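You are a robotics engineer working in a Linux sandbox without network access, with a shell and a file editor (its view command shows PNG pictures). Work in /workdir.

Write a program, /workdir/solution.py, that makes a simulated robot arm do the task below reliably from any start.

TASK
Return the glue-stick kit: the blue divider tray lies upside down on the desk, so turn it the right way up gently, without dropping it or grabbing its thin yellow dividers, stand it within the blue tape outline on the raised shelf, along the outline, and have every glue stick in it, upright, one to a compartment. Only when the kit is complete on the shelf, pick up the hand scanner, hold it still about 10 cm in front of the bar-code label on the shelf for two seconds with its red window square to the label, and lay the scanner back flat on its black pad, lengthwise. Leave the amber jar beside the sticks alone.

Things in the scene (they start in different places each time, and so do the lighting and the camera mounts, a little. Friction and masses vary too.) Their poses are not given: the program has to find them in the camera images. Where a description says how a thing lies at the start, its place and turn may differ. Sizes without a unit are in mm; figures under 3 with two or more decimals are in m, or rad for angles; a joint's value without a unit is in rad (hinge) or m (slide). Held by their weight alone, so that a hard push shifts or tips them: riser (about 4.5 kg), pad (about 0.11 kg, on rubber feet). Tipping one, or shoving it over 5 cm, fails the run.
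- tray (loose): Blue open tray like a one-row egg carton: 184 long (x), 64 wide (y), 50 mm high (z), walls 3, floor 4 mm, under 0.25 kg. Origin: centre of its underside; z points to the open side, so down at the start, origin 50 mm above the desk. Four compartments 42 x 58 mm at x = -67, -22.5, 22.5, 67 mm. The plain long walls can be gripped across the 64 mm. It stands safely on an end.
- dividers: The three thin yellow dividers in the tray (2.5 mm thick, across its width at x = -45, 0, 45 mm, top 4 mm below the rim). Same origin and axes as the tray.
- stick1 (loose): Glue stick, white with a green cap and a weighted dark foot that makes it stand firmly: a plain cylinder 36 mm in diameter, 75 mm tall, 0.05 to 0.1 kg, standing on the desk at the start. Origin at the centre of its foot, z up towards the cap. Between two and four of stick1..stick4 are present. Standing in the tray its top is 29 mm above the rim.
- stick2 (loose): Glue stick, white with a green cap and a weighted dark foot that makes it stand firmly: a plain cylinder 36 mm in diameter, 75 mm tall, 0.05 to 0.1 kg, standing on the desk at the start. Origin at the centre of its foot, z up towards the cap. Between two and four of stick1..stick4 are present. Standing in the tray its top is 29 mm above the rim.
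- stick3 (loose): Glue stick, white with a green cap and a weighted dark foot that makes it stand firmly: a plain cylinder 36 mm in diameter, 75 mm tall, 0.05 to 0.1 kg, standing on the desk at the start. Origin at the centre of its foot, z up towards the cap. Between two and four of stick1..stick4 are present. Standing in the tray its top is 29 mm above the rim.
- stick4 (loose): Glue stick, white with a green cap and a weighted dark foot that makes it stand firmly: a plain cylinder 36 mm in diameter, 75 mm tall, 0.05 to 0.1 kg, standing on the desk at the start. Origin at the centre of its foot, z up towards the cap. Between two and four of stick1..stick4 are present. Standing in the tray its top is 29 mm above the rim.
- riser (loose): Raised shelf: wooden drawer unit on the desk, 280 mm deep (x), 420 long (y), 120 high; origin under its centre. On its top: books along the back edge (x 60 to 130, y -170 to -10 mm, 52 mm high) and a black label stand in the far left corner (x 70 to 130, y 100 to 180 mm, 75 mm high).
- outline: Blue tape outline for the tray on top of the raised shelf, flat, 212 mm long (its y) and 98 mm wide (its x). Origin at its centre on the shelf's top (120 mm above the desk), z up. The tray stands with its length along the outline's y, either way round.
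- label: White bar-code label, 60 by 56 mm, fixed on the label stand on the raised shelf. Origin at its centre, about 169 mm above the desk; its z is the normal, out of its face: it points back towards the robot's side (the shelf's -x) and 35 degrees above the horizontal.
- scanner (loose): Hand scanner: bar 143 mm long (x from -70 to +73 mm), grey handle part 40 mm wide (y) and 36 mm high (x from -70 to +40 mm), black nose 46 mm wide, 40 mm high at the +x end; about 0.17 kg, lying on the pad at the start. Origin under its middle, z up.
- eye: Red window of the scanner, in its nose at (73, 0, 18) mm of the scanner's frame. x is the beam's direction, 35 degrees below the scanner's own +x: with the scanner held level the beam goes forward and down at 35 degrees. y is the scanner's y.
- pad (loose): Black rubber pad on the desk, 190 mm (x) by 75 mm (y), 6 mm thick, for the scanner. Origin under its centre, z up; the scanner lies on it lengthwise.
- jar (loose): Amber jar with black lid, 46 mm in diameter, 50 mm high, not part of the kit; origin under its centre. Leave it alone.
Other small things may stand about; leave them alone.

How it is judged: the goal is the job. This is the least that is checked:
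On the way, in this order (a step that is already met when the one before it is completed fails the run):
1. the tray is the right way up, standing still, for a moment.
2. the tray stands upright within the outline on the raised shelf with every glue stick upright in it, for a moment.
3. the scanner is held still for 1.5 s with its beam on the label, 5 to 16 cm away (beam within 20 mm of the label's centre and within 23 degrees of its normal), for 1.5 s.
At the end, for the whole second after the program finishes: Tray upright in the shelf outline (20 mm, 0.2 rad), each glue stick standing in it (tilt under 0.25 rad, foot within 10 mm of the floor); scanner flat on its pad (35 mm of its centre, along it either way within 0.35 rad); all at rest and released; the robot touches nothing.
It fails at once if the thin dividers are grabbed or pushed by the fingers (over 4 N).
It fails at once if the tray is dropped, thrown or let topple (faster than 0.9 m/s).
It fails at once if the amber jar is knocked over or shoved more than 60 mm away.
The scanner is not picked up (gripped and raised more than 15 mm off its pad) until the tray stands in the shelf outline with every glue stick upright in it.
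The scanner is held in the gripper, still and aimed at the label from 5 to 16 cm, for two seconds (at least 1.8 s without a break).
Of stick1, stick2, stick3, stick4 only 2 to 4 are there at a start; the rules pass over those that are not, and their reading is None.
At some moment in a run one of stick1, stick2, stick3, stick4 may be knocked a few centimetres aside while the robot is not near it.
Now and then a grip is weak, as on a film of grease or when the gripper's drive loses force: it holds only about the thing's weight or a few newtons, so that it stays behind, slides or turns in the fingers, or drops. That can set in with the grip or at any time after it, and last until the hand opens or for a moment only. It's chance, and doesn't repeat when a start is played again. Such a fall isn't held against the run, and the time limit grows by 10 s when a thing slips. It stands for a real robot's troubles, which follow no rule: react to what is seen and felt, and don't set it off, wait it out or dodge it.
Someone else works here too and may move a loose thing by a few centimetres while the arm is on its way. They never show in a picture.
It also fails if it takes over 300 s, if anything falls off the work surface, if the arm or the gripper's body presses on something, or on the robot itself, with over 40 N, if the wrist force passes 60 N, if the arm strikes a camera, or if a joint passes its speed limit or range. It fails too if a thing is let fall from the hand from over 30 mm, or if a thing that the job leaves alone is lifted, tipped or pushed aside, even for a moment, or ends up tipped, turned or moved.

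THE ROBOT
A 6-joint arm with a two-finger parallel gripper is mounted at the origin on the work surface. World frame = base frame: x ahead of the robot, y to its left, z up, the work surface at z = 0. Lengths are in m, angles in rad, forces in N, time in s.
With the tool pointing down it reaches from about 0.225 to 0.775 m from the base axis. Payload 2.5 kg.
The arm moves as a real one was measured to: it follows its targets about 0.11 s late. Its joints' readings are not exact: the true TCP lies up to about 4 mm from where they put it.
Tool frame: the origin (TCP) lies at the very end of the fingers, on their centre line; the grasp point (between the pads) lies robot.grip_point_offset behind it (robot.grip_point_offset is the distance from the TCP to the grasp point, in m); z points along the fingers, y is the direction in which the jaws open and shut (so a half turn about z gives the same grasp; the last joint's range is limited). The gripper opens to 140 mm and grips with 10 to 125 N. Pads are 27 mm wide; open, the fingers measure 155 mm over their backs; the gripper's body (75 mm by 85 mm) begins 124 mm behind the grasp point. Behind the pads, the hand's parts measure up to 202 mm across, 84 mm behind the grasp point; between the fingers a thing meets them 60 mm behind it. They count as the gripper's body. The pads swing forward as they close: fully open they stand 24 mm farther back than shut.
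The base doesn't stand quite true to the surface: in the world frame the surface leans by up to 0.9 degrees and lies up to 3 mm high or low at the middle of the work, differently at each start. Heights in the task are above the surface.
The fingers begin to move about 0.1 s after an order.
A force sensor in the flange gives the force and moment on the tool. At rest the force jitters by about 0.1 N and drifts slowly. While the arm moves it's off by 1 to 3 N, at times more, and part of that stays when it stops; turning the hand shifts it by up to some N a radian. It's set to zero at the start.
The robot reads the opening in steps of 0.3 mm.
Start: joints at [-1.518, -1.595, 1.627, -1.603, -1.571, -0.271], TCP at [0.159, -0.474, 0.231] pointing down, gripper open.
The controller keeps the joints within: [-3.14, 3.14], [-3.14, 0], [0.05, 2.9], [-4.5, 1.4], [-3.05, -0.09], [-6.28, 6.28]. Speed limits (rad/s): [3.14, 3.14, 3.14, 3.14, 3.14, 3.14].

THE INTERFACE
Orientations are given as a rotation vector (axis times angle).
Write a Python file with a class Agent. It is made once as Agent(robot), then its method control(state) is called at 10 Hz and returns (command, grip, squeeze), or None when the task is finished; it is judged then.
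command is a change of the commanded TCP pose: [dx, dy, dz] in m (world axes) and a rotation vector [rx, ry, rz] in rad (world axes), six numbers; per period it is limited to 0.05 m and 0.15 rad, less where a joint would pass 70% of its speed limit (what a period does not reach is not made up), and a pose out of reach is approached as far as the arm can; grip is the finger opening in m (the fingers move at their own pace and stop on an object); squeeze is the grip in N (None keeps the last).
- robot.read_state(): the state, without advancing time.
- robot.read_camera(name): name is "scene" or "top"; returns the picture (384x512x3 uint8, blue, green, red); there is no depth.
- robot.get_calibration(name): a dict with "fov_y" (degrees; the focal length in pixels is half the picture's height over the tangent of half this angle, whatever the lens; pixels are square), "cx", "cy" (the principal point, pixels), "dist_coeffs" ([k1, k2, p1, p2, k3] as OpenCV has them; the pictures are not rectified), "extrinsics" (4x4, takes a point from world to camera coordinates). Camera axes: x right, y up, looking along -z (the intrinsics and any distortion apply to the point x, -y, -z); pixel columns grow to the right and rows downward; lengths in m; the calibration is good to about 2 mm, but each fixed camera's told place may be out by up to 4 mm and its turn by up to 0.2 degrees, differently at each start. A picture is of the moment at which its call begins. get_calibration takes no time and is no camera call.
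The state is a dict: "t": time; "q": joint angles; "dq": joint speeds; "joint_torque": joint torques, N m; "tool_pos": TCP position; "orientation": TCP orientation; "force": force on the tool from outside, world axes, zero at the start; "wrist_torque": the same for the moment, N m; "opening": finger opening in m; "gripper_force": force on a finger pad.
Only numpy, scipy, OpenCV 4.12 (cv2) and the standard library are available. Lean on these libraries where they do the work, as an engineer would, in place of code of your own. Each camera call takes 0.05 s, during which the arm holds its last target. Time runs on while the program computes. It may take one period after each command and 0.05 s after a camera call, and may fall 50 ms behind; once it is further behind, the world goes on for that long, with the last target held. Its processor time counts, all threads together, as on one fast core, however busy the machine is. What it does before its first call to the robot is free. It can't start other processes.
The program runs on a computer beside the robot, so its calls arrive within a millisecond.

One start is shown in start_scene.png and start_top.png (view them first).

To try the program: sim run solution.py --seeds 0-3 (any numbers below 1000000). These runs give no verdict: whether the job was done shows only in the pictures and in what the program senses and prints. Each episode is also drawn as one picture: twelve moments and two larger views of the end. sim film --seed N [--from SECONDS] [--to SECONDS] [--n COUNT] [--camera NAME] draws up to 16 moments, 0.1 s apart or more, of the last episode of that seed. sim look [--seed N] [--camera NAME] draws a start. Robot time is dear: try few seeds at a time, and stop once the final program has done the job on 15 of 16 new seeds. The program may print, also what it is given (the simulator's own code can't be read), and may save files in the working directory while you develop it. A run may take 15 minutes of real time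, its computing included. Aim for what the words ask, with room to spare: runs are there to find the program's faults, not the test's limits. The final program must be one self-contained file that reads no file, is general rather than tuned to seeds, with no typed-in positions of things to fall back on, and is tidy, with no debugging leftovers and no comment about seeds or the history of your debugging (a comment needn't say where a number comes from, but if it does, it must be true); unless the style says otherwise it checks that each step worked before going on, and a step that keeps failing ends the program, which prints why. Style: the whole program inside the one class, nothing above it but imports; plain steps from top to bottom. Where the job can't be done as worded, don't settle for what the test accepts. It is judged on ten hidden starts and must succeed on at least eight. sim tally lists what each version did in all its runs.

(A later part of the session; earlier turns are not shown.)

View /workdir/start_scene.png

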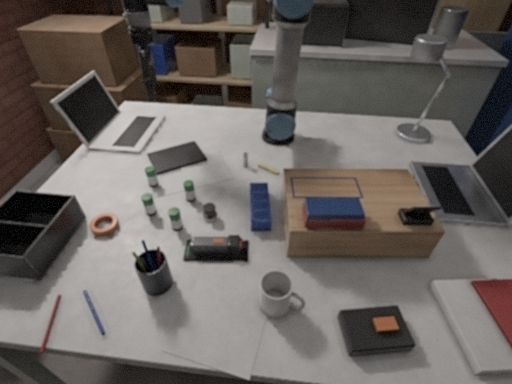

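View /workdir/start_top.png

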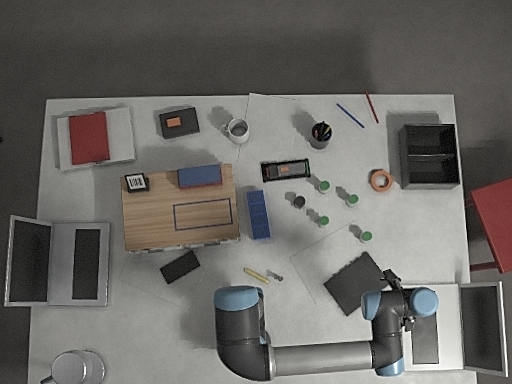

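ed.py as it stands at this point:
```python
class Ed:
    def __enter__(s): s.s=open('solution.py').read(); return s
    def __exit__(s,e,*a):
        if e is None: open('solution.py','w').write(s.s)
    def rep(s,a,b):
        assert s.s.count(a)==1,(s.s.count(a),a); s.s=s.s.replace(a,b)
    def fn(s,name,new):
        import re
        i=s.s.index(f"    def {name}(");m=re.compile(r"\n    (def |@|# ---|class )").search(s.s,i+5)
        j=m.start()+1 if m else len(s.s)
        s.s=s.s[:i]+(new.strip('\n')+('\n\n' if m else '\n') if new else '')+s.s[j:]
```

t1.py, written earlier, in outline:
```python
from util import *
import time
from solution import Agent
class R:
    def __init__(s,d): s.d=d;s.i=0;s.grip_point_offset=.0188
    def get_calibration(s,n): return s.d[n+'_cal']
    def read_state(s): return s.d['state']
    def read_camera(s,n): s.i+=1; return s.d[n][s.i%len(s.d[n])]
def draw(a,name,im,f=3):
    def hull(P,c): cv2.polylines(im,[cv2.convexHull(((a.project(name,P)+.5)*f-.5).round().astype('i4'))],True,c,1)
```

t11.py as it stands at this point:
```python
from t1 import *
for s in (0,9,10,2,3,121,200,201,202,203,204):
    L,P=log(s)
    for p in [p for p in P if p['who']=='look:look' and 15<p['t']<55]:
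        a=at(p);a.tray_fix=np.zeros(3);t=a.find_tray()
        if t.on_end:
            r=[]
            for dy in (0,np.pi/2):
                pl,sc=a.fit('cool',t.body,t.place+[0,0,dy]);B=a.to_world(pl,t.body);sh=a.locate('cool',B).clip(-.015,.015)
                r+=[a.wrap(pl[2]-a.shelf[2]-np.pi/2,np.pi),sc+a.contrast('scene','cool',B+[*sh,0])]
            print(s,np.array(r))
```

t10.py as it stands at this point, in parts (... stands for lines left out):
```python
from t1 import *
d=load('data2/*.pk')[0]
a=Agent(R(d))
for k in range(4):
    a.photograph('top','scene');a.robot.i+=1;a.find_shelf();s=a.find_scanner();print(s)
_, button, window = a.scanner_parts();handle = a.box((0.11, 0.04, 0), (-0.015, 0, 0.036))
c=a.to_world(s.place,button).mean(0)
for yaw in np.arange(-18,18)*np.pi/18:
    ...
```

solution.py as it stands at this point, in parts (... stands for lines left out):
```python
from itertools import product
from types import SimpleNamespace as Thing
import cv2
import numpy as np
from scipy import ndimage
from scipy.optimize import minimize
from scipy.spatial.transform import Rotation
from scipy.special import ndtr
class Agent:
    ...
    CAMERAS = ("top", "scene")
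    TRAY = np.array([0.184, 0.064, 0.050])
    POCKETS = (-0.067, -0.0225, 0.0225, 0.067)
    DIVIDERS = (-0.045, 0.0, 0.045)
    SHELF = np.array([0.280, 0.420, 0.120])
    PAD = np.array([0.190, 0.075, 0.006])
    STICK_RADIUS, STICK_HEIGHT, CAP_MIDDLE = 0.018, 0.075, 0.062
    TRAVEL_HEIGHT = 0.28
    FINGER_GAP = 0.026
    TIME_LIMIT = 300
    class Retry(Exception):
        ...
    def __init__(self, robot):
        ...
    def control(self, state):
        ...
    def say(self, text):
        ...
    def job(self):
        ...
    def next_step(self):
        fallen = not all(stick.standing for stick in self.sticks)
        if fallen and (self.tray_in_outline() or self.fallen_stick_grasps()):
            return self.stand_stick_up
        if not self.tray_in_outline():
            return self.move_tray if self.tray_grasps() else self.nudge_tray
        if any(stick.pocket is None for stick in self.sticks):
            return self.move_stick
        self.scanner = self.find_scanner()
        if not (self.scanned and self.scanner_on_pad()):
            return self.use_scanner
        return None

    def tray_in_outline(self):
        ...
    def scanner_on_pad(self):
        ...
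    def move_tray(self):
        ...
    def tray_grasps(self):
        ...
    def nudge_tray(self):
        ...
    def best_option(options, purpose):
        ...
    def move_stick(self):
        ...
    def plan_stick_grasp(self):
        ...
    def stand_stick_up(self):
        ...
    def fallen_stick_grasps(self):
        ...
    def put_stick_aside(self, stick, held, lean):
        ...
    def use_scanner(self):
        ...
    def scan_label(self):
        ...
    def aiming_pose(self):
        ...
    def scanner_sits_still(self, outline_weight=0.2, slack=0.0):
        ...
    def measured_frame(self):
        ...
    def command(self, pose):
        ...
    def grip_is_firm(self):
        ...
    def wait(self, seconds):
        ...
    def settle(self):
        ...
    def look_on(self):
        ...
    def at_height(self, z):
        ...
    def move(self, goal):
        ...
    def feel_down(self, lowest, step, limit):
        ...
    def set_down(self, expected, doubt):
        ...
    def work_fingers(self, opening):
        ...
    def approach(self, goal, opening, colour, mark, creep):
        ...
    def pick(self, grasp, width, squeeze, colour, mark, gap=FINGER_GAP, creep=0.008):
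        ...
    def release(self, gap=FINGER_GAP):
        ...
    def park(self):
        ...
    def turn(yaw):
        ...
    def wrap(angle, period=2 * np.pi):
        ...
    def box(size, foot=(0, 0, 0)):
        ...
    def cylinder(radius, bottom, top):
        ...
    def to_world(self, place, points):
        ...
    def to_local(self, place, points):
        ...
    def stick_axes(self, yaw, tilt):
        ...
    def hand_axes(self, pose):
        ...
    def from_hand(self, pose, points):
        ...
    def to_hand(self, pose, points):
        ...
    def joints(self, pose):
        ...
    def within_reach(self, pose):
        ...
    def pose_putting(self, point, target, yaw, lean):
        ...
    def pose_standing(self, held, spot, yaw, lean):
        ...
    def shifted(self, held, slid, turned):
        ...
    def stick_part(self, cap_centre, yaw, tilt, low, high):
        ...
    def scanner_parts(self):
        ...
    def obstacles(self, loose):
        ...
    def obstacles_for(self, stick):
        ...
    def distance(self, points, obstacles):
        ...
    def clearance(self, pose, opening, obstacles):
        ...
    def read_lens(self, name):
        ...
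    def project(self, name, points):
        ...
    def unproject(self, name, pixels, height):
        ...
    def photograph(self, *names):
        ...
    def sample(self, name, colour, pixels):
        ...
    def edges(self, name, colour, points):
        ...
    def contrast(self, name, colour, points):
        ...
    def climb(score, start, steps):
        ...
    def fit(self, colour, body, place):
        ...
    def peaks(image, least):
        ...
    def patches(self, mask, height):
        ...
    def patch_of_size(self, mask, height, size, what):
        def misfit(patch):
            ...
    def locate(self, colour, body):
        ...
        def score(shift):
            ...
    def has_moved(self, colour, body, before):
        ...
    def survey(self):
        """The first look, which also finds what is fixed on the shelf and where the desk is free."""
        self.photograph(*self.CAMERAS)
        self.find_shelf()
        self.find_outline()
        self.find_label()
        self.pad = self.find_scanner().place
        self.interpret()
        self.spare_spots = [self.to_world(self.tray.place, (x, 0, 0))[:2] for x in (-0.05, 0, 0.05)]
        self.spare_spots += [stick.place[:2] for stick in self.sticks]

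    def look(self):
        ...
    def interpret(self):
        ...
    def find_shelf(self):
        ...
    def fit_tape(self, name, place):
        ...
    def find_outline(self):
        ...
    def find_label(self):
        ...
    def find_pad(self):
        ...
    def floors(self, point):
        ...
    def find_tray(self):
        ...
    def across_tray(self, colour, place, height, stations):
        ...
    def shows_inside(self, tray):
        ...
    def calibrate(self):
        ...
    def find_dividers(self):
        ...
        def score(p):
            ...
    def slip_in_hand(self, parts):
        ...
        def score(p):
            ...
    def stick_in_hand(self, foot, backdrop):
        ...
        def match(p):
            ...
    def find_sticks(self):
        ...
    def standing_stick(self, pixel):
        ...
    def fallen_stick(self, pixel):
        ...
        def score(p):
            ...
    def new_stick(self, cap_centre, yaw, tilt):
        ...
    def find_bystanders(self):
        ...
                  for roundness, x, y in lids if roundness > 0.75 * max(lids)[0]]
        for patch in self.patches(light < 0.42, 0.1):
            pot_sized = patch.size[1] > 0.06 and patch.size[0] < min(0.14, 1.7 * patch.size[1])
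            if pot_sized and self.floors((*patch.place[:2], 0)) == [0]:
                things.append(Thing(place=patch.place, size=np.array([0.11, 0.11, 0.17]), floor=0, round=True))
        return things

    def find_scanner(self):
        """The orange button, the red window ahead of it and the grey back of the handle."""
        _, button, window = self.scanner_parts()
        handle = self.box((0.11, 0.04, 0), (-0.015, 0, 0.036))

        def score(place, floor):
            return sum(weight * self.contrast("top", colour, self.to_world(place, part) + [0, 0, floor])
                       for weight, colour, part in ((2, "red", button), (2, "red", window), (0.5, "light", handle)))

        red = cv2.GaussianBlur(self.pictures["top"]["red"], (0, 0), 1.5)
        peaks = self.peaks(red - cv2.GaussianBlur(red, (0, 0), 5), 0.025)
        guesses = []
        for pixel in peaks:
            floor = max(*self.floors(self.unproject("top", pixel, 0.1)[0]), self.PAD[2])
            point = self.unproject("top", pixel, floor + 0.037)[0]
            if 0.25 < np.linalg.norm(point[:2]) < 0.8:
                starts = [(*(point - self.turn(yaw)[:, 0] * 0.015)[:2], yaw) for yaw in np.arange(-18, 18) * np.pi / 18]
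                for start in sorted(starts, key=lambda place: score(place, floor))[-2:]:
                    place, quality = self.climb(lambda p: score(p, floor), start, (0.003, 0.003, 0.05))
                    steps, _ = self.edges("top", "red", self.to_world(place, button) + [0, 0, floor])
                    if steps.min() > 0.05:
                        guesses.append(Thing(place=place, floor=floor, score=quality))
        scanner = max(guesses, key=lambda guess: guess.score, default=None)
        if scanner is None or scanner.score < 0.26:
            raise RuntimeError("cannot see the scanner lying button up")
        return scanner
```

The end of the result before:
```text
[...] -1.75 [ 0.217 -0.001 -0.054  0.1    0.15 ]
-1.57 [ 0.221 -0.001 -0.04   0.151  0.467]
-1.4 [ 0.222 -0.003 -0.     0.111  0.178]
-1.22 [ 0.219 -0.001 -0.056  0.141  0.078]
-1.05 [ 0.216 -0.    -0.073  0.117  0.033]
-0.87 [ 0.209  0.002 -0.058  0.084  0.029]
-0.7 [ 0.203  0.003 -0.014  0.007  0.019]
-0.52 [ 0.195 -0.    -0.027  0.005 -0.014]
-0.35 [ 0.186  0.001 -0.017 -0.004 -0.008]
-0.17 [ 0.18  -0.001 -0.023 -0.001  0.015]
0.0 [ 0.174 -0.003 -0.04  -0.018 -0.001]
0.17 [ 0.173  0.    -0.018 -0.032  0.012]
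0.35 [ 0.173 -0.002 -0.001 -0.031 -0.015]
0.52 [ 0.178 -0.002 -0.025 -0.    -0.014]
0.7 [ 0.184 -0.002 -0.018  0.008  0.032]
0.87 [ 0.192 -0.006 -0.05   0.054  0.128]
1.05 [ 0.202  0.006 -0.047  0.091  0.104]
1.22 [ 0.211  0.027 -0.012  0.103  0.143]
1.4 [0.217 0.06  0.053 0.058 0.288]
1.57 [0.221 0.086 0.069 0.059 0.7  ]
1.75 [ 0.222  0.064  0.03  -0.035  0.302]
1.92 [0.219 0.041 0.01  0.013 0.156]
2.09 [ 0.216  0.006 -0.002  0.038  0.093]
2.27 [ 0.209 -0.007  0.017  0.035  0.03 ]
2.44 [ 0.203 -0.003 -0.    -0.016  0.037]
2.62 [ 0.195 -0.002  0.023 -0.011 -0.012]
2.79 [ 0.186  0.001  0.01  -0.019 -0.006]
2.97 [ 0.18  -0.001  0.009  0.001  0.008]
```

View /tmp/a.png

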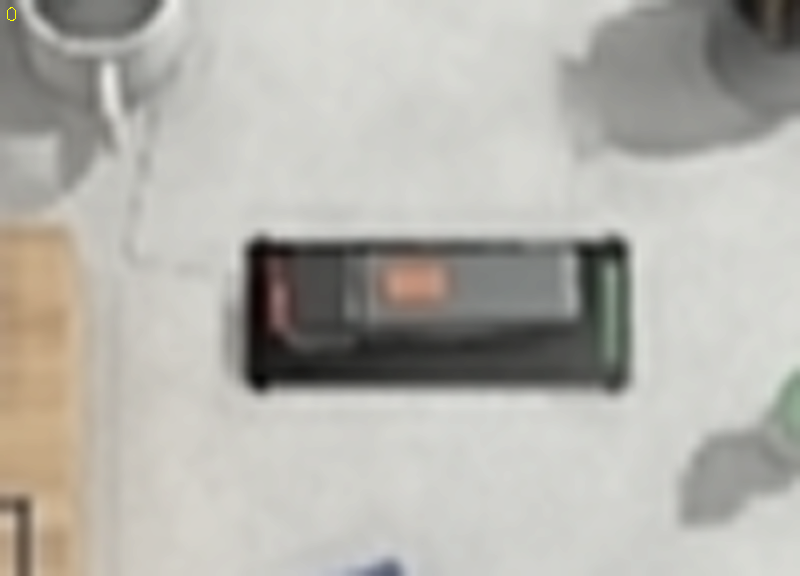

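```bash
cd /workdir && cp solution.py v24.py && cat > e4.py <<'EOF'
from ed import Ed
with Ed() as e:
    e.fn("find_scanner",'''
    def find_scanner(self):
        """The orange button, then the heading at which the red window lies ahead of it and the grey handle behind."""
        _, button, window = self.scanner_parts()
        handle = self.box((0.11, 0.04, 0), (-0.015, 0, 0.036))
        disc = self.cylinder(0.012, 0, 0)
        headings = np.arange(-36, 36) * np.pi / 36

        def score(place, floor):
            return sum(weight * self.contrast("top", colour, self.to_world(place, part) + [0, 0, floor])
                       for weight, colour, part in ((2, "red", button), (3, "red", window), (0.5, "light", handle)))

        red = cv2.GaussianBlur(self.pictures["top"]["red"], (0, 0), 1.5)
        guesses = []
        for pixel in self.peaks(red - cv2.GaussianBlur(red, (0, 0), 5), 0.025):
            floor = max(*self.floors(self.unproject("top", pixel, 0.1)[0]), self.PAD[2])
            point = self.unproject("top", pixel, floor + 0.037)[0]
            if not 0.25 < np.linalg.norm(point[:2]) < 0.8:
                continue
            point[:2] += self.climb(lambda p: self.contrast("top", "red", disc + point + [*p, 0]),
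                                    (0, 0), (0.003, 0.003))[0]
            starts = [(*(point - self.turn(yaw)[:, 0] * 0.015)[:2], yaw) for yaw in headings]
            for start in sorted(starts, key=lambda place: score(place, floor))[-3:]:
                place, quality = self.climb(lambda p: score(p, floor), start, (0.003, 0.003, 0.05))
                steps, _ = self.edges("top", "red", self.to_world(place, button) + [0, 0, floor])
                if steps.min() > 0.05:
                    guesses.append(Thing(place=place, floor=floor, score=quality))
        scanner = max(guesses, key=lambda guess: guess.score, default=None)
        if scanner is None or scanner.score < 0.26:
            raise RuntimeError("cannot see the scanner lying button up")
        return scanner
''')
EOF
python3 e4.py; cat > t11.py <<'EOF'
from t1 import *
import v24,sys
from multiprocessing import Pool
def one(d):
    out=[]
    for A in (v24.Agent,Agent):
        a=A(R(d));a.survey();r=[];n=len(d['top'])
        sets=[d['top']]+[[d['top'][i],d['top'][(i+1)%n]] for i in range(n)]
        for fr in sets:
            a.robot=R(dict(d,top=fr));a.photograph('top');t=time.process_time();s=a.find_scanner();t=time.process_time()-t
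            r.append([*a.to_local(a.pad,[*s.place[:2],0])[:2],a.wrap(s.place[2]-a.pad[2],np.pi),s.place[2],s.score,t])
        out.append(np.array(r))
    return out
D=load()+load('data2/*.pk')
with Pool(4) as p: O=p.map(one,D)
for j,n in enumerate(('old','new')):
    M=np.vstack([o[j] for o in O]);print(n,len(M),'min',M.min(0),'max',M.max(0),'med',np.median(M,0),'bad',(abs(M[:,2])>.12).sum(),'sd',M[abs(M[:,2])<.12].std(0))
    for k,o in enumerate(O):
        if (abs(o[j][:,2])>.1).any() or np.ptp(o[j][:,3])>.1: print('  ',k,o[j][:,2],o[j][:,4])
EOF
python3 t11.py
```

```text
old 325 min [-0.012 -0.008 -0.138  1.299  0.313  0.434] max [0.01  0.009 0.319 1.888 0.605 2.232] med [-0.002  0.003 -0.012  1.539  0.479  1.11 ] bad 14 sd [0.007 0.002 0.046 0.099 0.06  0.328]
   18 [-0.133 -0.133 -0.136 -0.138 -0.135] [0.56  0.559 0.561 0.56  0.562]
   24 [-0.107 -0.106 -0.105 -0.116] [0.517 0.516 0.516 0.519]
   30 [-0.122 -0.12  -0.123 -0.121] [0.518 0.514 0.519 0.523]
   31 [0.104 0.105 0.083 0.104] [0.434 0.435 0.433 0.436]
   33 [-0.114 -0.112 -0.116 -0.113] [0.496 0.498 0.494 0.495]
   72 [-0.03   0.319 -0.03  -0.03   0.319 -0.03  -0.032 -0.037  0.319  0.316  0.317 -0.026 -0.032] [0.382 0.314 0.381 0.383 0.313 0.382 0.382 0.388 0.313 0.314 0.314 0.383 0.382]
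new 325 min [-0.011 -0.012 -0.568 -2.206  0.273  0.731] max [0.018 0.009 0.104 1.754 0.678 3.619] med [-0.001  0.003 -0.013  1.537  0.517  1.839] bad 11 sd [0.007 0.002 0.046 0.1   0.066 0.552]
   18 [-0.13  -0.132 -0.133 -0.132 -0.132] [0.601 0.601 0.601 0.6   0.602]
   20 [ 0.009  0.008  0.008 -0.568  0.008] [0.394 0.391 0.397 0.273 0.395]
   24 [-0.107 -0.101 -0.102 -0.125] [0.567 0.567 0.566 0.57 ]
   30 [-0.122 -0.124 -0.123 -0.122] [0.573 0.568 0.575 0.58 ]
   31 [0.098 0.104 0.083 0.104] [0.467 0.468 0.466 0.471]
   33 [-0.117 -0.116 -0.117 -0.117] [0.54  0.542 0.539 0.539]
   64 [-0.094 -0.096 -0.1   -0.076] [0.562 0.555 0.564 0.579]
```

```bash
cd /workdir && cat > t12.py <<'EOF'
from t1 import *
import solution
D=load()
for k in (20,18):
  d=D[k];a=Agent(R(d));a.survey();n=len(d['top'])
  e0=a.edges
  def spy(name,col,pts):
    r=e0(name,col,pts)
    import sys
    f=sys._getframe(1)
    if f.f_code.co_name=='find_scanner': print('   ',f.f_locals['place'],round(f.f_locals['quality'],3),r[0])
    return r
  a.edges=spy
  for i in (1,2):
    a.robot=R(dict(d,top=[d['top'][i],d['top'][(i+1)%n]]));a.photograph('top');t=time.process_time();s=a.find_scanner();print(s,time.process_time()-t,a.pad)
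  d['t']=0;d['who']=''
  cv2.imwrite(f'/tmp/b{k}.png',crop(d,'top',(*a.pad[:2],.03),f=6))
cv2.imwrite('/tmp/a.png',np.hstack([cv2.imread(f'/tmp/b{k}.png') for k in (20,18)]))
EOF
python3 t12.py
```

View /tmp/a.png

```text
    [ 0.683 -0.163  2.507] 0.267 [0.102 0.122 0.094 0.109]
    [ 0.666 -0.162  1.512] 0.397 [0.08  0.108 0.082 0.103]
    [ 0.679 -0.142 -2.186] 0.272 [0.112 0.114 0.117 0.115]
    [ 0.686 -0.094  2.534] 0.121 [0.058 0.041 0.06  0.053]
    [ 0.687 -0.078 -2.499] 0.126 [0.05  0.049 0.054 0.055]
    [ 0.687 -0.078 -2.498] 0.126 [0.05  0.049 0.054 0.055]
    [0.643 0.114 2.81 ] 0.195 [0.006 0.033 0.109 0.065]
    [0.644 0.116 2.894] 0.196 [0.008 0.025 0.109 0.062]
    [0.643 0.113 2.811] 0.195 [0.006 0.031 0.109 0.065]
    [ 0.642  0.291 -2.797] 0.138 [ 0.018 -0.006  0.044  0.066]
    [ 0.642  0.291 -2.798] 0.138 [ 0.018 -0.006  0.044  0.066]
    [ 0.642  0.291 -2.798] 0.138 [ 0.018 -0.006  0.044  0.066]
    [ 0.641  0.397 -2.348] 0.079 [-0.012  0.038  0.035  0.029]
    [ 0.631  0.402 -1.682] 0.116 [-0.011  0.023  0.033  0.049]
    [ 0.631  0.402 -1.687] 0.116 [-0.011  0.023  0.033  0.049]
    [ 0.635  0.487 -2.71 ] 0.085 [0.004 0.034 0.035 0.038]
    [ 0.638  0.483 -2.943] 0.116 [-0.004  0.04   0.034  0.036]
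    [ 0.638  0.483 -2.945] 0.116 [-0.003  0.04   0.034  0.036]
    [ 0.579 -0.539  0.71 ] 0.246 [0.094 0.029 0.054 0.065]
    [ 0.579 -0.539  0.71 ] 0.246 [0.094 0.029 0.054 0.066]
    [ 0.579 -0.539  0.711] 0.246 [0.095 0.029 0.054 0.064]
    [ 0.562  0.132 -0.624] 0.134 [ 0.014  0.019  0.092 -0.003]
    [ 0.562  0.132 -0.627] 0.134 [ 0.014  0.019  0.091 -0.003]
    [ 0.562  0.132 -0.626] 0.134 [ 0.014  0.019  0.091 -0.003]
    [ 0.563  0.186 -1.082] 0.155 [0.017 0.006 0.1   0.053]
    [ 0.564  0.182 -1.062] 0.164 [0.014 0.006 0.099 0.053]
    [ 0.564  0.182 -1.062] 0.164 [0.014 0.006 0.099 0.053]
    [ 0.56  -0.47  -0.236] 0.248 [0.013 0.123 0.026 0.07 ]
    [ 0.565 -0.47  -0.381] 0.259 [ 0.008  0.121 -0.011  0.051]
    [ 0.565 -0.471 -0.385] 0.26 [ 0.004  0.119 -0.019  0.045]
    [0.531 0.473 0.133] 0.076 [0.001 0.047 0.013 0.001]
    [0.549 0.463 1.653] 0.079 [-0.004  0.045  0.013  0.003]
    [ 0.566  0.482 -2.895] 0.091 [-0.002  0.049  0.015  0.001]
    [0.509 0.08  0.323] 0.092 [ 0.012  0.022 -0.005  0.049]
    [0.501 0.079 0.165] 0.092 [ 0.008  0.027 -0.003  0.055]
    [0.501 0.08  0.139] 0.107 [ 0.005  0.031 -0.001  0.057]
    [0.509 0.075 2.524] 0.098 [0.036 0.021 0.021 0.023]
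    [0.486 0.079 0.096] 0.116 [ 0.005  0.041 -0.007  0.051]
    [0.487 0.074 0.615] 0.108 [0.026 0.027 0.011 0.035]
    [0.451 0.079 3.069] 0.158 [ 0.051 -0.004  0.036  0.004]
    [0.451 0.08  2.81 ] 0.115 [ 0.047 -0.005  0.036  0.012]
    [ 0.455  0.096 -2.202] 0.117 [0.043 0.011 0.024 0.018]
    [ 0.384  0.101 -1.828] 0.072 [ 0.044  0.051 -0.004  0.006]
    [0.398 0.079 3.104] 0.099 [ 0.046  0.041 -0.003  0.001]
    [0.376 0.069 1.339] 0.072 [ 0.042  0.047 -0.004  0.007]
    [0.377 0.19  1.458] 0.077 [ 0.004  0.061 -0.004 -0.   ]
    [0.365 0.2   0.189] 0.071 [ 0.058  0.005 -0.001 -0.001]
    [ 0.379  0.217 -1.59 ] 0.074 [ 0.001  0.063 -0.001 -0.   ]
    [0.375 0.301 1.643] 0.08 [ 0.059  0.004 -0.001  0.001]
    [ 0.373  0.33  -1.314] 0.07 [ 0.058  0.011  0.001 -0.001]
    [ 0.393  0.322 -3.034] 0.075 [ 0.059  0.004  0.    -0.001]
    [ 0.372  0.491 -1.39 ] 0.08 [ 0.05   0.043  0.006 -0.004]
    [ 0.36   0.484 -0.561] 0.114 [ 0.024  0.027  0.031 -0.004]
    [ 0.363  0.474 -0.024] 0.11 [ 0.003  0.057  0.047 -0.001]
    [ 0.374  0.391 -1.409] 0.062 [ 0.059  0.004 -0.002 -0.002]
    [0.373 0.353 1.521] 0.087 [ 0.005  0.059 -0.002 -0.001]
    [0.373 0.355 1.52 ] 0.087 [ 0.003  0.059 -0.003 -0.002]
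    [ 0.204 -0.709 -2.023] 0.099 [-0.007  0.068  0.02  -0.005]
    [ 0.214 -0.715 -2.688] 0.107 [-0.001  0.084 -0.004 -0.001]
    [ 0.214 -0.715 -2.687] 0.107 [-0.002  0.084 -0.004 -0.001]
    [ 0.135 -0.73  -0.298] 0.126 [-0.004 -0.005  0.088 -0.011]
    [ 0.164 -0.739  2.667] 0.127 [-0.008  0.005  0.079 -0.014]
    [ 0.135 -0.729 -0.298] 0.126 [-0.004 -0.005  0.088 -0.011]
    [ 0.162 -0.506 -3.219] 0.118 [-0.004 -0.008  0.068  0.011]
    [ 0.172 -0.513  2.906] 0.096 [-0.001 -0.002  0.074 -0.004]
    [ 0.172 -0.513  2.905] 0.096 [-0.001 -0.002  0.074 -0.004]
    [ 0.12  -0.724 -0.174] 0.161 [-0.007 -0.011  0.074  0.001]
    [ 0.12  -0.724 -0.174] 0.161 [-0.007 -0.011  0.074  0.001]
    [ 0.122 -0.725 -0.195] 0.16 [-0.004 -0.009  0.077 -0.001]
    [-0.049 -0.519 -1.809] 0.127 [ 0.052  0.043 -0.002 -0.006]
    [-0.049 -0.52  -1.784] 0.128 [ 0.05   0.045 -0.003 -0.007]
    [-0.049 -0.52  -1.784] 0.128 [ 0.05   0.045 -0.003 -0.007]
namespace(place=array([ 0.666, -0.162,  1.512]), floor=np.float64(0.006), score=np.float64(0.39742562562984474)) 1.734435934 [ 0.666 -0.16   1.504]
    [ 0.681 -0.143 -2.326] 0.259 [0.111 0.105 0.117 0.107]
    [ 0.684 -0.163  2.492] 0.265 [0.102 0.125 0.095 0.107]
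    [ 0.679 -0.143 -2.206] 0.273 [0.105 0.114 0.115 0.114]
    [ 0.688 -0.078 -2.476] 0.12 [0.052 0.041 0.05  0.052]
    [ 0.656 -0.074 -1.199] 0.174 [0.038 0.064 0.008 0.04 ]
    [ 0.686 -0.094  2.532] 0.122 [0.059 0.042 0.063 0.052]
    [0.643 0.117 2.895] 0.196 [0.009 0.03  0.101 0.062]
    [0.643 0.118 2.886] 0.196 [0.008 0.032 0.097 0.06 ]
    [0.643 0.114 2.786] 0.198 [0.007 0.039 0.107 0.066]
    [ 0.642  0.291 -2.804] 0.139 [ 0.018 -0.006  0.042  0.066]
    [ 0.642  0.291 -2.804] 0.139 [ 0.018 -0.006  0.042  0.066]
    [ 0.642  0.291 -2.804] 0.139 [ 0.018 -0.006  0.042  0.066]
    [ 0.641  0.397 -2.345] 0.082 [-0.013  0.038  0.033  0.029]
    [ 0.631  0.401 -1.687] 0.112 [-0.013  0.024  0.029  0.049]
    [ 0.631  0.401 -1.679] 0.112 [-0.013  0.024  0.029  0.049]
    [ 0.643  0.483 -2.876] 0.106 [0.    0.034 0.026 0.03 ]
    [ 0.643  0.483 -2.874] 0.106 [0.    0.034 0.026 0.03 ]
    [ 0.638  0.483 -2.949] 0.116 [-0.003  0.041  0.034  0.038]
    [ 0.585 -0.543  0.875] 0.251 [0.082 0.022 0.058 0.069]
    [ 0.585 -0.542  0.877] 0.251 [0.091 0.024 0.06  0.061]
    [ 0.586 -0.541  0.95 ] 0.254 [0.101 0.024 0.065 0.043]
    [ 0.565  0.118 -0.121] 0.154 [ 0.005  0.018  0.079 -0.006]
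    [ 0.562  0.132 -0.616] 0.137 [ 0.016  0.016  0.093 -0.005]
    [ 0.563  0.132 -0.616] 0.136 [ 0.017  0.016  0.094 -0.005]
    [ 0.564  0.182 -1.061] 0.17 [0.014 0.008 0.099 0.055]
    [ 0.564  0.182 -1.061] 0.17 [0.014 0.008 0.099 0.055]
    [ 0.564  0.182 -1.061] 0.17 [0.014 0.008 0.099 0.055]
    [ 0.574 -0.458 -1.369] 0.227 [0.036 0.116 0.023 0.063]
    [ 0.565 -0.469 -0.384] 0.258 [ 0.009  0.123 -0.006  0.051]
    [ 0.565 -0.469 -0.384] 0.259 [ 0.009  0.124 -0.006  0.051]
    [ 0.565  0.483 -2.707] 0.07 [-0.003  0.043  0.023  0.006]
    [0.55  0.462 1.642] 0.083 [-0.002  0.049  0.012  0.003]
    [ 0.574  0.483 -2.909] 0.1 [-0.005  0.046  0.01   0.006]
    [ 0.53   0.1   -2.054] 0.092 [ 0.047  0.022 -0.002  0.014]
    [0.511 0.08  0.325] 0.093 [ 0.012  0.019 -0.002  0.051]
    [0.506 0.078 0.215] 0.096 [ 0.009  0.019 -0.002  0.053]
    [0.452 0.078 3.103] 0.159 [ 0.047 -0.003  0.033  0.002]
    [ 0.454  0.096 -2.225] 0.111 [0.04  0.012 0.023 0.019]
    [0.457 0.08  2.801] 0.111 [0.045 0.007 0.03  0.01 ]
    [ 0.388  0.101 -1.759] 0.08 [ 0.048  0.031 -0.003  0.004]
    [0.377 0.077 1.346] 0.071 [ 0.044  0.059 -0.003  0.002]
    [0.375 0.071 1.251] 0.068 [ 0.044  0.046 -0.004  0.008]
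    [ 0.363  0.234 -0.114] 0.063 [ 0.005  0.047 -0.001  0.001]
    [ 0.382  0.257 -1.719] 0.075 [ 0.006  0.058 -0.003  0.   ]
    [ 0.378  0.248 -1.474] 0.08 [ 0.058  0.006  0.001 -0.001]
    [ 0.379  0.216 -1.611] 0.074 [ 0.     0.064 -0.002 -0.001]
    [0.377 0.19  1.468] 0.071 [ 0.004  0.061 -0.004  0.   ]
    [ 0.379  0.216 -1.612] 0.074 [ 0.     0.064 -0.002 -0.001]
    [ 0.365  0.474 -0.024] 0.111 [ 0.004  0.057  0.048 -0.   ]
    [ 0.367  0.484 -0.551] 0.115 [ 0.014  0.045  0.04  -0.002]
    [ 0.365  0.474 -0.02 ] 0.111 [ 0.004  0.057  0.048 -0.   ]
    [ 0.376  0.371 -1.464] 0.066 [ 0.063  0.004  0.    -0.001]
    [0.373 0.347 1.519] 0.082 [ 0.006  0.06  -0.001 -0.001]
    [0.376 0.349 1.475] 0.082 [ 0.006  0.062 -0.002  0.001]
    [ 0.209 -0.709 -2.159] 0.094 [-0.008  0.079  0.004 -0.003]
    [ 0.213 -0.715 -2.667] 0.106 [-0.003  0.085 -0.008 -0.003]
    [ 0.213 -0.715 -2.666] 0.106 [-0.004  0.085 -0.008 -0.003]
    [ 0.155 -0.506  2.958] 0.101 [ 0.    -0.004  0.073  0.006]
    [ 0.162 -0.506 -3.218] 0.12 [-0.004 -0.006  0.069  0.009]
    [ 0.162 -0.506  3.066] 0.12 [-0.004 -0.006  0.069  0.009]
    [-0.038 -0.532 -2.216] 0.081 [ 0.07   0.019 -0.001 -0.009]
    [-0.057 -0.555  0.626] 0.084 [ 0.074  0.003 -0.001 -0.   ]
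    [-0.035 -0.535 -2.278] 0.082 [ 0.07   0.015 -0.    -0.007]
namespace(place=array([ 0.679, -0.143, -2.206]), floor=np.float64(0.006), score=np.float64(0.2731725519343674)) 1.4589024720000001 [ 0.666 -0.16   1.504]
    [ 0.684 -0.153  1.493] 0.601 [0.089 0.132 0.088 0.126]
    [ 0.684 -0.153  1.493] 0.601 [0.089 0.133 0.088 0.126]
    [ 0.684 -0.153  1.493] 0.6 [0.089 0.132 0.088 0.125]
    [ 0.702 -0.076 -2.996] 0.149 [0.032 0.059 0.028 0.068]
    [ 0.702 -0.077 -3.116] 0.144 [0.02  0.06  0.034 0.072]
    [ 0.703 -0.077 -3.049] 0.151 [0.025 0.062 0.037 0.066]
    [ 0.626 -0.397  0.35 ] 0.151 [0.003 0.083 0.001 0.   ]
    [ 0.643 -0.38  -1.841] 0.358 [0.001 0.073 0.006 0.   ]
    [ 0.646 -0.381 -1.892] 0.356 [0.001 0.06  0.001 0.001]
    [ 0.622 -0.323 -1.476] 0.121 [ 0.011  0.001 -0.007  0.113]
    [ 0.61  -0.337 -0.29 ] 0.121 [ 0.133 -0.016 -0.003 -0.012]
    [ 0.61  -0.337 -0.29 ] 0.121 [ 0.134 -0.016 -0.003 -0.012]
    [ 0.606 -0.438 -1.096] 0.418 [0.006 0.145 0.008 0.053]
    [ 0.605 -0.438 -1.119] 0.412 [-0.004  0.147 -0.007  0.049]
    [ 0.607 -0.438 -1.081] 0.418 [0.011 0.144 0.017 0.052]
    [ 0.611  0.227 -2.854] 0.132 [ 0.025 -0.011  0.019  0.05 ]
    [ 0.614  0.227 -2.989] 0.143 [ 0.015 -0.006  0.026  0.063]
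    [ 0.614  0.227 -2.979] 0.143 [ 0.016 -0.006  0.026  0.062]
    [0.592 0.054 2.73 ] 0.168 [0.005 0.017 0.089 0.05 ]
    [0.592 0.054 2.73 ] 0.168 [0.005 0.018 0.087 0.05 ]
    [0.592 0.054 2.73 ] 0.168 [0.005 0.017 0.089 0.05 ]
    [ 0.571 -0.47  -0.533] 0.386 [0.023 0.171 0.024 0.077]
    [ 0.568 -0.471 -0.58 ] 0.385 [0.072 0.159 0.028 0.084]
    [ 0.574 -0.459 -0.866] 0.354 [0.048 0.171 0.041 0.084]
    [ 0.603 -0.394  2.86 ] 0.171 [-0.002 -0.001  0.076  0.011]
    [ 0.581 -0.41   1.008] 0.215 [ 0.001 -0.004  0.104 -0.004]
    [ 0.585 -0.407  0.911] 0.227 [-0.002 -0.014  0.155 -0.013]
    [0.527 0.163 1.135] 0.128 [0.004 0.026 0.03  0.109]
    [ 0.54   0.194 -1.857] 0.121 [0.005 0.031 0.024 0.111]
    [0.527 0.163 1.135] 0.128 [0.004 0.026 0.03  0.109]
    [ 0.543 -0.301  1.211] 0.126 [-0.013  0.116 -0.006 -0.001]
    [ 0.542 -0.301  1.217] 0.127 [-0.015  0.119 -0.007 -0.002]
    [ 0.553 -0.28  -1.999] 0.135 [-0.012  0.123 -0.007  0.001]
    [ 0.522  0.133 -1.241] 0.166 [0.02  0.009 0.102 0.049]
    [ 0.521  0.133 -1.243] 0.166 [0.02  0.009 0.102 0.049]
    [ 0.521  0.133 -1.243] 0.166 [0.02  0.009 0.102 0.049]
    [0.527 0.062 1.689] 0.099 [ 0.017 -0.013  0.069  0.01 ]
    [0.524 0.06  1.625] 0.101 [ 0.015 -0.007  0.062  0.008]
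    [0.524 0.06  1.624] 0.101 [ 0.014 -0.007  0.062  0.008]
    [ 0.56  -0.049 -3.092] 0.059 [-0.002 -0.003  0.004  0.072]
    [ 0.561 -0.047  3.018] 0.054 [ 0.062 -0.001 -0.004  0.008]
    [ 0.535 -0.062  0.759] 0.056 [ 0.041 -0.012 -0.005  0.043]
    [ 0.543 -0.243 -2.046] 0.125 [ 0.154 -0.008  0.003 -0.013]
    [ 0.516 -0.252 -0.386] 0.088 [ 0.136 -0.015 -0.002 -0.015]
    [ 0.543 -0.243 -2.047] 0.125 [ 0.154 -0.008  0.003 -0.013]
    [ 0.496 -0.048 -0.61 ] 0.061 [ 0.043 -0.008 -0.016  0.043]
    [ 0.488 -0.053  0.112] 0.06 [ 0.002 -0.003  0.001  0.073]
    [ 0.497 -0.039 -0.77 ] 0.073 [ 0.032 -0.001 -0.005  0.055]
    [ 0.478 -0.275 -1.905] 0.148 [-0.006  0.093 -0.001  0.012]
    [ 0.478 -0.281 -1.966] 0.157 [-0.007  0.093 -0.     0.006]
    [ 0.479 -0.281 -1.957] 0.157 [-0.006  0.086  0.001  0.008]
    [ 0.459 -0.418 -2.101] 0.126 [ 0.005  0.092 -0.001 -0.004]
    [ 0.443 -0.445  0.9  ] 0.129 [ 0.012  0.082 -0.    -0.006]
    [ 0.442 -0.445  0.905] 0.129 [ 0.01   0.084 -0.    -0.007]
    [ 0.455 -0.395 -2.321] 0.144 [ 0.151 -0.007  0.006 -0.008]
    [ 0.446 -0.388 -2.056] 0.128 [ 0.15  -0.004  0.006 -0.002]
    [ 0.446 -0.389 -2.063] 0.128 [ 0.152 -0.004  0.006 -0.003]
    [ 0.439 -0.236 -1.541] 0.138 [-0.008  0.006 -0.01   0.155]
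    [ 0.437 -0.237 -1.412] 0.145 [-0.007  0.005 -0.01   0.151]
    [ 0.426 -0.25  -0.361] 0.143 [ 0.122 -0.001 -0.    -0.008]
    [ 0.407 -0.457 -0.138] 0.126 [-0.005 -0.022  0.142 -0.017]
    [ 0.425 -0.482  1.63 ] 0.169 [-0.006  0.136 -0.01   0.001]
    [ 0.407 -0.457 -0.133] 0.126 [-0.005 -0.023  0.144 -0.018]
    [ 0.376 -0.422 -0.333] 0.129 [-0.011  0.002 -0.006  0.157]
    [ 0.377 -0.417 -0.495] 0.125 [-0.01  -0.001  0.001  0.141]
    [ 0.378 -0.434  0.629] 0.14 [-0.001 -0.006  0.04   0.063]
    [ 0.206 -0.692  0.992] 0.133 [ 0.009  0.051 -0.002 -0.003]
    [ 0.22  -0.665 -1.591] 0.165 [ 0.038  0.002 -0.001 -0.002]
    [ 0.208 -0.69   1.053] 0.129 [ 0.005  0.052 -0.003 -0.003]
    [ 0.137 -0.71   3.035] 0.157 [-0.004 -0.007  0.086  0.006]
    [ 0.109 -0.708 -0.042] 0.186 [-0.007  0.084  0.011 -0.006]
    [ 0.109 -0.708 -0.041] 0.186 [-0.007  0.083  0.011 -0.006]
    [ 0.097 -0.467 -0.596] 0.15 [-0.002  0.003  0.097 -0.008]
    [ 0.097 -0.467 -0.596] 0.15 [-0.002  0.003  0.097 -0.008]
    [ 0.096 -0.467 -0.597] 0.15 [-0.001  0.003  0.098 -0.007]
    [ 0.113 -0.614  3.048] 0.119 [0.026 0.01  0.001 0.05 ]
    [ 0.118 -0.615  2.598] 0.114 [ 0.012  0.007 -0.013  0.068]
    [ 0.118 -0.615  2.599] 0.114 [ 0.012  0.007 -0.013  0.068]
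    [ 0.09  -0.661 -1.368] 0.142 [-0.001 -0.004  0.108 -0.   ]
    [ 0.093 -0.661 -1.57 ] 0.134 [-0.006  0.008  0.093  0.   ]
    [ 0.09  -0.661 -1.368] 0.142 [-0.001 -0.004  0.108 -0.   ]
    [-0.06  -0.503 -1.714] 0.155 [ 0.065  0.07  -0.004 -0.007]
    [-0.058 -0.505 -1.676] 0.155 [ 0.061  0.074 -0.005 -0.005]
    [-0.058 -0.505 -1.679] 0.156 [ 0.061  0.073 -0.005 -0.005]
    [-0.1   -0.564 -3.166] 0.138 [-0.001  0.039  0.039 -0.002]
    [-0.121 -0.577  0.661] 0.132 [ 0.     0.001  0.086 -0.   ]
    [-0.12  -0.578  0.622] 0.133 [-0.001  0.005  0.074  0.004]
    [-0.139 -0.532  0.198] 0.114 [ 0.001 -0.007  0.09  -0.003]
    [-0.132 -0.511 -1.072] 0.127 [-0.007 -0.008  0.078  0.021]
    [-0.115 -0.541  2.603] 0.128 [-0.004  0.     0.033  0.057]
namespace(place=array([ 0.684, -0.153,  1.493]), floor=np.float64(0.006), score=np.float64(0.6005712383813405)) 2.1224124030000002 [ 0.693 -0.163  1.626]
    [ 0.702 -0.076 -3.015] 0.161 [0.031 0.064 0.039 0.069]
    [ 0.703 -0.076 -3.033] 0.162 [0.027 0.064 0.042 0.067]
    [ 0.702 -0.076  3.266] 0.161 [0.03  0.064 0.04  0.069]
    [ 0.684 -0.153  1.494] 0.6 [0.088 0.13  0.085 0.126]
    [ 0.684 -0.153  1.494] 0.6 [0.088 0.129 0.086 0.125]
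    [ 0.684 -0.153  1.496] 0.6 [0.088 0.131 0.086 0.126]
    [ 0.659 -0.348 -2.633] 0.155 [ 0.143 -0.006  0.001 -0.009]
    [ 0.658 -0.343 -2.44 ] 0.172 [ 0.115  0.002  0.003 -0.006]
    [ 0.658 -0.343 -2.441] 0.172 [ 0.115  0.002  0.003 -0.006]
    [ 0.646 -0.381 -1.891] 0.353 [0.002 0.059 0.001 0.001]
    [ 0.643 -0.38  -1.842] 0.354 [0.002 0.071 0.006 0.002]
    [ 0.646 -0.381 -1.889] 0.353 [0.002 0.06  0.001 0.001]
    [ 0.623 -0.323 -1.464] 0.12 [ 0.013 -0.002 -0.006  0.106]
    [ 0.61  -0.337 -0.266] 0.118 [ 0.125 -0.015 -0.001 -0.009]
    [ 0.608 -0.337 -0.231] 0.119 [ 0.128 -0.017 -0.001 -0.006]
    [ 0.611  0.227 -2.846] 0.13 [ 0.024 -0.01   0.019  0.051]
    [ 0.615  0.227 -2.973] 0.144 [ 0.017 -0.007  0.027  0.062]
    [ 0.615  0.227 -2.964] 0.144 [ 0.018 -0.006  0.028  0.062]
    [ 0.606 -0.438 -1.091] 0.415 [0.006 0.144 0.011 0.053]
    [ 0.607 -0.438 -1.082] 0.415 [0.01  0.143 0.019 0.053]
    [ 0.607 -0.438 -1.078] 0.415 [0.01  0.144 0.019 0.054]
    [ 0.607 -0.324 -1.381] 0.114 [-0.014  0.004 -0.017  0.156]
    [ 0.6   -0.328 -0.968] 0.123 [ 0.013  0.005 -0.015  0.114]
    [ 0.6   -0.328 -0.968] 0.123 [ 0.013  0.005 -0.015  0.113]
    [0.593 0.055 2.735] 0.169 [0.005 0.021 0.085 0.048]
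    [0.593 0.055 2.736] 0.169 [0.005 0.021 0.085 0.048]
    [0.593 0.055 2.735] 0.169 [0.005 0.021 0.085 0.048]
    [ 0.574 -0.459 -0.858] 0.354 [0.045 0.17  0.042 0.081]
    [ 0.57  -0.464 -0.767] 0.351 [0.075 0.165 0.037 0.082]
    [ 0.574 -0.459 -0.858] 0.354 [0.046 0.17  0.042 0.081]
    [ 0.603 -0.394  2.865] 0.168 [-0.005 -0.     0.073  0.011]
    [ 0.585 -0.408  0.909] 0.23 [-0.001 -0.012  0.153 -0.013]
    [ 0.579 -0.41   1.063] 0.221 [0.002 0.001 0.086 0.001]
    [0.527 0.171 0.947] 0.142 [0.01  0.02  0.055 0.092]
    [ 0.539  0.194 -1.833] 0.125 [0.007 0.029 0.017 0.117]
    [0.527 0.171 0.954] 0.142 [0.011 0.021 0.054 0.093]
    [ 0.54  -0.302  1.193] 0.122 [-0.024  0.131 -0.013 -0.007]
    [ 0.54  -0.304  1.124] 0.125 [-0.016  0.12  -0.008 -0.002]
    [ 0.551 -0.282 -2.058] 0.138 [-0.019  0.132 -0.014 -0.002]
    [ 0.521  0.133 -1.244] 0.164 [0.021 0.009 0.102 0.05 ]
    [ 0.521  0.133 -1.245] 0.164 [0.021 0.009 0.102 0.049]
    [ 0.521  0.133 -1.244] 0.164 [0.021 0.009 0.102 0.05 ]
    [0.527 0.062 1.693] 0.103 [ 0.018 -0.012  0.07   0.01 ]
    [0.524 0.06  1.629] 0.105 [ 0.014 -0.006  0.063  0.009]
    [0.525 0.06  1.641] 0.105 [ 0.016 -0.007  0.062  0.009]
    [ 0.526 -0.054  0.234] 0.061 [ 0.006 -0.005 -0.003  0.067]
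    [ 0.534 -0.058  0.66 ] 0.059 [ 0.037 -0.006 -0.004  0.049]
    [ 0.535 -0.062  0.749] 0.055 [ 0.038 -0.013 -0.005  0.044]
    [ 0.532 -0.248 -2.811] 0.117 [-0.008  0.002 -0.006  0.111]
    [ 0.532 -0.248 -2.807] 0.117 [-0.007  0.002 -0.006  0.108]
    [ 0.515 -0.253 -0.203] 0.099 [ 0.118 -0.011  0.001 -0.001]
    [ 0.498 -0.039 -0.777] 0.074 [ 0.032 -0.001 -0.006  0.056]
    [ 0.494 -0.048 -0.617] 0.065 [ 0.041 -0.008 -0.015  0.043]
    [ 0.52  -0.057  2.978] 0.063 [ 0.068 -0.006 -0.003  0.016]
    [ 0.481 -0.29   2.117] 0.141 [ 0.082 -0.004  0.01   0.001]
    [ 0.483 -0.258 -2.342] 0.15 [ 0.098  0.003 -0.002  0.001]
    [ 0.479 -0.253 -2.328] 0.163 [ 0.123 -0.012 -0.001 -0.007]
    [ 0.442 -0.441  0.824] 0.125 [ 0.04   0.057  0.001 -0.004]
    [ 0.46  -0.415 -2.18 ] 0.123 [ 0.029  0.067  0.001 -0.004]
    [ 0.466 -0.408 -2.544] 0.17 [ 0.133 -0.011 -0.002 -0.007]
    [ 0.448 -0.39  -2.134] 0.129 [ 0.156 -0.007  0.007 -0.006]
    [ 0.448 -0.389 -2.146] 0.129 [ 0.15  -0.006  0.007 -0.003]
    [ 0.446 -0.388 -2.007] 0.126 [ 0.146 -0.004  0.007 -0.002]
    [ 0.428 -0.248 -0.337] 0.145 [ 0.112  0.003  0.002 -0.004]
    [ 0.428 -0.248 -0.336] 0.145 [ 0.113  0.004  0.002 -0.004]
    [ 0.428 -0.249 -0.334] 0.145 [ 0.113  0.003  0.002 -0.005]
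    [ 0.424 -0.48   1.547] 0.17 [-0.008  0.151 -0.013  0.   ]
    [ 0.405 -0.457 -0.114] 0.129 [-0.003 -0.019  0.142 -0.02 ]
    [ 0.405 -0.457 -0.114] 0.129 [-0.003 -0.019  0.142 -0.02 ]
    [ 0.377 -0.423 -0.377] 0.126 [-0.013  0.    -0.004  0.142]
    [ 0.379 -0.432  0.615] 0.149 [ 0.    -0.005  0.035  0.071]
    [ 0.377 -0.423 -0.378] 0.127 [-0.014  0.    -0.004  0.142]
    [ 0.207 -0.691  1.006] 0.134 [ 0.009  0.05  -0.004 -0.001]
    [ 0.22  -0.667 -1.601] 0.165 [ 0.04  -0.    -0.002 -0.001]
    [ 0.207 -0.69   1.042] 0.131 [ 0.006  0.051 -0.003 -0.002]
    [ 0.146 -0.72   2.542] 0.135 [-0.009  0.008  0.085 -0.016]
    [ 0.115 -0.709 -0.066] 0.177 [-0.012  0.09   0.002 -0.01 ]
    [ 0.109 -0.709 -0.052] 0.182 [-0.006  0.084  0.009 -0.008]
    [ 0.109 -0.709 -0.052] 0.182 [-0.006  0.084  0.009 -0.008]
    [ 0.136 -0.705 -3.084] 0.15 [-0.007  0.069  0.024 -0.01 ]
    [ 0.109 -0.708 -0.051] 0.182 [-0.006  0.084  0.009 -0.008]
    [ 0.096 -0.467 -0.597] 0.152 [-0.001  0.002  0.1   -0.004]
    [ 0.111 -0.493  1.454] 0.121 [ 0.    -0.014  0.077  0.015]
    [ 0.096 -0.467 -0.597] 0.152 [-0.001  0.002  0.1   -0.004]
    [ 0.11  -0.623  1.667] 0.084 [-0.002 -0.003  0.029  0.061]
    [ 0.116 -0.62   2.18 ] 0.107 [-0.006  0.005 -0.001  0.082]
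    [ 0.118 -0.615  2.606] 0.114 [ 0.013  0.008 -0.011  0.069]
    [ 0.094 -0.661 -1.56 ] 0.139 [-0.006  0.008  0.092  0.002]
    [ 0.09  -0.661 -1.356] 0.144 [-0.001 -0.004  0.11   0.003]
    [ 0.09  -0.661 -1.354] 0.144 [-0.001 -0.004  0.11   0.003]
    [-0.048 -0.541  2.157] 0.122 [ 0.122  0.002 -0.003  0.006]
    [-0.046 -0.542  2.242] 0.122 [ 0.122  0.007 -0.004 -0.   ]
    [-0.043 -0.544  2.361] 0.12 [ 0.115  0.017 -0.003 -0.005]
    [-0.128 -0.564  0.484] 0.137 [-0.001 -0.006  0.092 -0.014]
    [-0.12  -0.576  0.664] 0.136 [ 0.001  0.001  0.085 -0.002]
    [-0.128 -0.564  0.496] 0.137 [-0.    -0.007  0.091 -0.015]
    [-0.135 -0.549  0.642] 0.136 [-0.001 -0.018  0.083  0.017]
    [-0.13  -0.562  0.45 ] 0.138 [-0.    -0.006  0.092 -0.015]
    [-0.106 -0.552  2.915] 0.124 [-0.009  0.     0.03   0.064]
namespace(place=array([ 0.684, -0.153,  1.494]), floor=np.float64(0.006), score=np.float64(0.5999022403279568)) 2.344969292 [ 0.693 -0.163  1.626]
```

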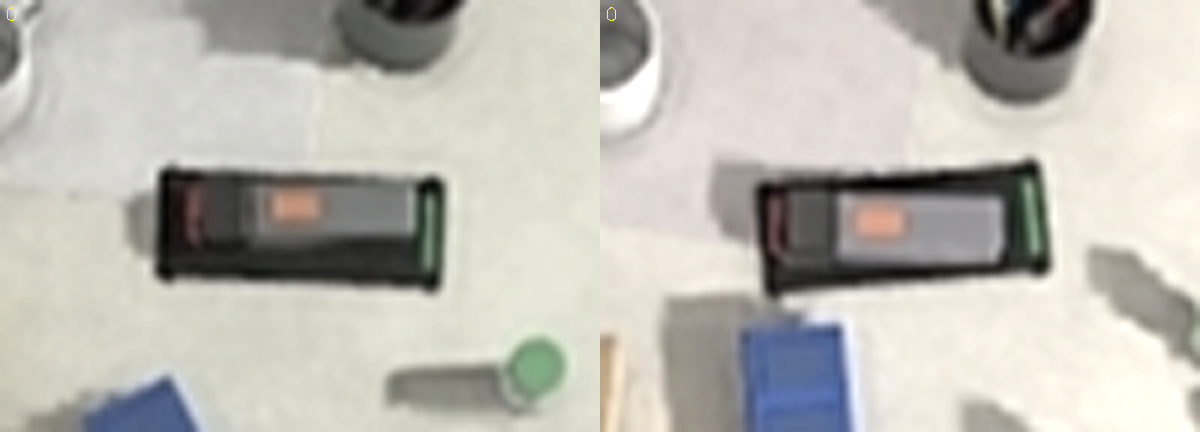

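```bash
cd /workdir && cat > e5.py <<'EOF'
from ed import Ed
with Ed() as e:
    e.fn("find_scanner",'''
    def find_scanner(self):
        """The orange button, then the heading at which the red window lies ahead of it and the grey handle behind."""
        _, button, window = self.scanner_parts()
        handle = self.box((0.11, 0.04, 0), (-0.015, 0, 0.036))
        disc = self.cylinder(0.012, 0, 0)

        def score(place, floor):
            return sum(weight * self.contrast("top", colour, self.to_world(place, part) + [0, 0, floor])
                       for weight, colour, part in ((2, "red", button), (3, "red", window), (0.5, "light", handle)))

        red = cv2.GaussianBlur(self.pictures["top"]["red"], (0, 0), 1.5)
        spots = []
        for pixel in self.peaks(red - cv2.GaussianBlur(red, (0, 0), 5), 0.025):
            floor = max(*self.floors(self.unproject("top", pixel, 0.1)[0]), self.PAD[2])
            point = self.unproject("top", pixel, floor + 0.037)[0]
            if 0.25 < np.linalg.norm(point[:2]) < 0.8:
                shift, sharpness = self.climb(lambda p: self.contrast("top", "red", disc + point + [*p, 0]),
                                              (0, 0), (0.003, 0.003))
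                spots.append((sharpness, point[:2] + shift, floor))
        guesses = []
        for _, spot, floor in sorted(spots, key=lambda found: found[0])[-4:]:
            starts = [(*(spot - self.turn(yaw)[:2, 0] * ahead), yaw)
                      for yaw, ahead in product(np.arange(-36, 36) * np.pi / 36, (0.011, 0.015, 0.019))]
            for start in sorted(starts, key=lambda place: score(place, floor))[-4:]:
                place, quality = self.climb(lambda p: score(p, floor), start, (0.003, 0.003, 0.05))
                seen_button, seen_window = (self.to_world(place, part) + [0, 0, floor] for part in (button, window))
                button_shows = self.edges("top", "red", seen_button)[0].min() > 0.04
                if button_shows and self.contrast("top", "red", seen_window) > 0.015:
                    guesses.append(Thing(place=place, floor=floor, score=quality, w=self.contrast("top", "red", seen_window), b=self.edges("top", "red", seen_button)[0].min(), rank=sum(s[0]>_ for s in spots), G=guesses))
        scanner = max(guesses, key=lambda guess: guess.score, default=None)
        if scanner is None or scanner.score < 0.26:
            raise RuntimeError("cannot see the scanner lying button up")
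        return scanner
''')
EOF
python3 e5.py; cat > t11.py <<'EOF'
from t1 import *
from multiprocessing import Pool
def rec(a):
    t=time.process_time();s=a.find_scanner();t=time.process_time()-t
    o=max([g.score for g in s.G if abs(a.wrap(g.place[2]-s.place[2]))>.1 or np.linalg.norm(g.place[:2]-s.place[:2])>.01],default=0)
    return [*a.to_local(a.pad,[*s.place[:2],0])[:2],a.wrap(s.place[2]-a.pad[2],np.pi),s.place[2],s.score,t,s.w,s.b,s.rank,s.score-o]
def one(d):
    a=Agent(R(d));a.survey();r=[];n=len(d['top'])
    for fr in [d['top']]+[[d['top'][i],d['top'][(i+1)%n]] for i in range(n)]:
        a.robot=R(dict(d,top=fr));a.photograph('top');r.append(rec(a))
    return np.array(r)
D=load()+load('data2/*.pk')
with Pool(4) as p: O=p.map(one,D)
M=np.vstack(O);print(len(M),'x y dyaw yaw score t w b rank margin\nmin',M.min(0),'\nmax',M.max(0),'\nmed',np.median(M,0))
for k,o in enumerate(O):
    if np.ptp(o[:,3])>.04 or o[:,8].max()>1 or o[:,9].min()<.06: print('  ',k,o[:,2],o[:,4],o[:,8],o[:,9])
for seed in (121,200,201,202,203,204,2):
    L,P=log(seed)
    for p in [p for p in P if 'top' in p and 'scene' in p][-2:]:
        try: print(seed,np.array(rec(at(p))))
        except RuntimeError as e: print(seed,e)
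EOF
python3 t11.py
```

```text
325 x y dyaw yaw score t w b rank margin
min [-0.011 -0.003 -0.133  1.3    0.363  0.467  0.016  0.065  0.     0.063] 
max [0.01  0.009 0.104 1.754 0.677 0.643 0.083 0.121 0.    0.677] 
med [-0.001  0.003 -0.012  1.538  0.517  0.546  0.04   0.091  0.     0.513]
   53 [-0.024 -0.047 -0.045  0.002] [0.559 0.557 0.564 0.562] [0. 0. 0. 0.] [0.559 0.557 0.564 0.562]
   72 [-0.028  0.032 -0.018 -0.029 -0.029 -0.031 -0.031 -0.032 -0.045 -0.041 -0.034 -0.023 -0.03 ] [0.427 0.425 0.428 0.43  0.423 0.426 0.427 0.439 0.433 0.429 0.43  0.428 0.426] [0. 0. 0. 0. 0. 0. 0. 0. 0. 0. 0. 0. 0.] [0.064 0.425 0.064 0.067 0.423 0.426 0.063 0.439 0.065 0.064 0.43  0.428 0.426]
121 [ 0.008  0.002 -0.008  1.614  0.491  0.515  0.032  0.097  0.     0.491]
121 [-0.002  0.002  0.012  1.631  0.497  0.5    0.034  0.092  0.     0.497]
200 [0.006 0.005 0.041 1.655 0.603 0.497 0.052 0.089 0.    0.603]
200 [-0.001  0.002 -0.026  1.576  0.495  0.497  0.043  0.084  0.     0.495]
201 [-0.006 -0.002 -0.087  1.493  0.429  0.557  0.043  0.09   0.     0.429]
201 [-0.     0.002  0.018  1.596  0.58   0.53   0.045  0.084  0.     0.58 ]
202 [ 0.     0.002 -0.011  1.643  0.541  0.505  0.044  0.09   0.     0.541]
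202 [ 0.001  0.002 -0.026  1.627  0.566  0.542  0.048  0.092  0.     0.566]
203 [-0.003  0.004  0.006  1.632  0.514  0.484  0.041  0.09   0.     0.514]
203 [-0.005  0.002 -0.007  1.613  0.484  0.487  0.044  0.079  0.     0.484]
204 [-0.008 -0.    -0.067  1.371  0.464  0.507  0.034  0.097  0.     0.464]
204 [-0.005  0.003 -0.018  1.408  0.587  0.501  0.041  0.094  0.     0.587]
2 cannot see the scanner lying button up
2 cannot see the scanner lying button up
```

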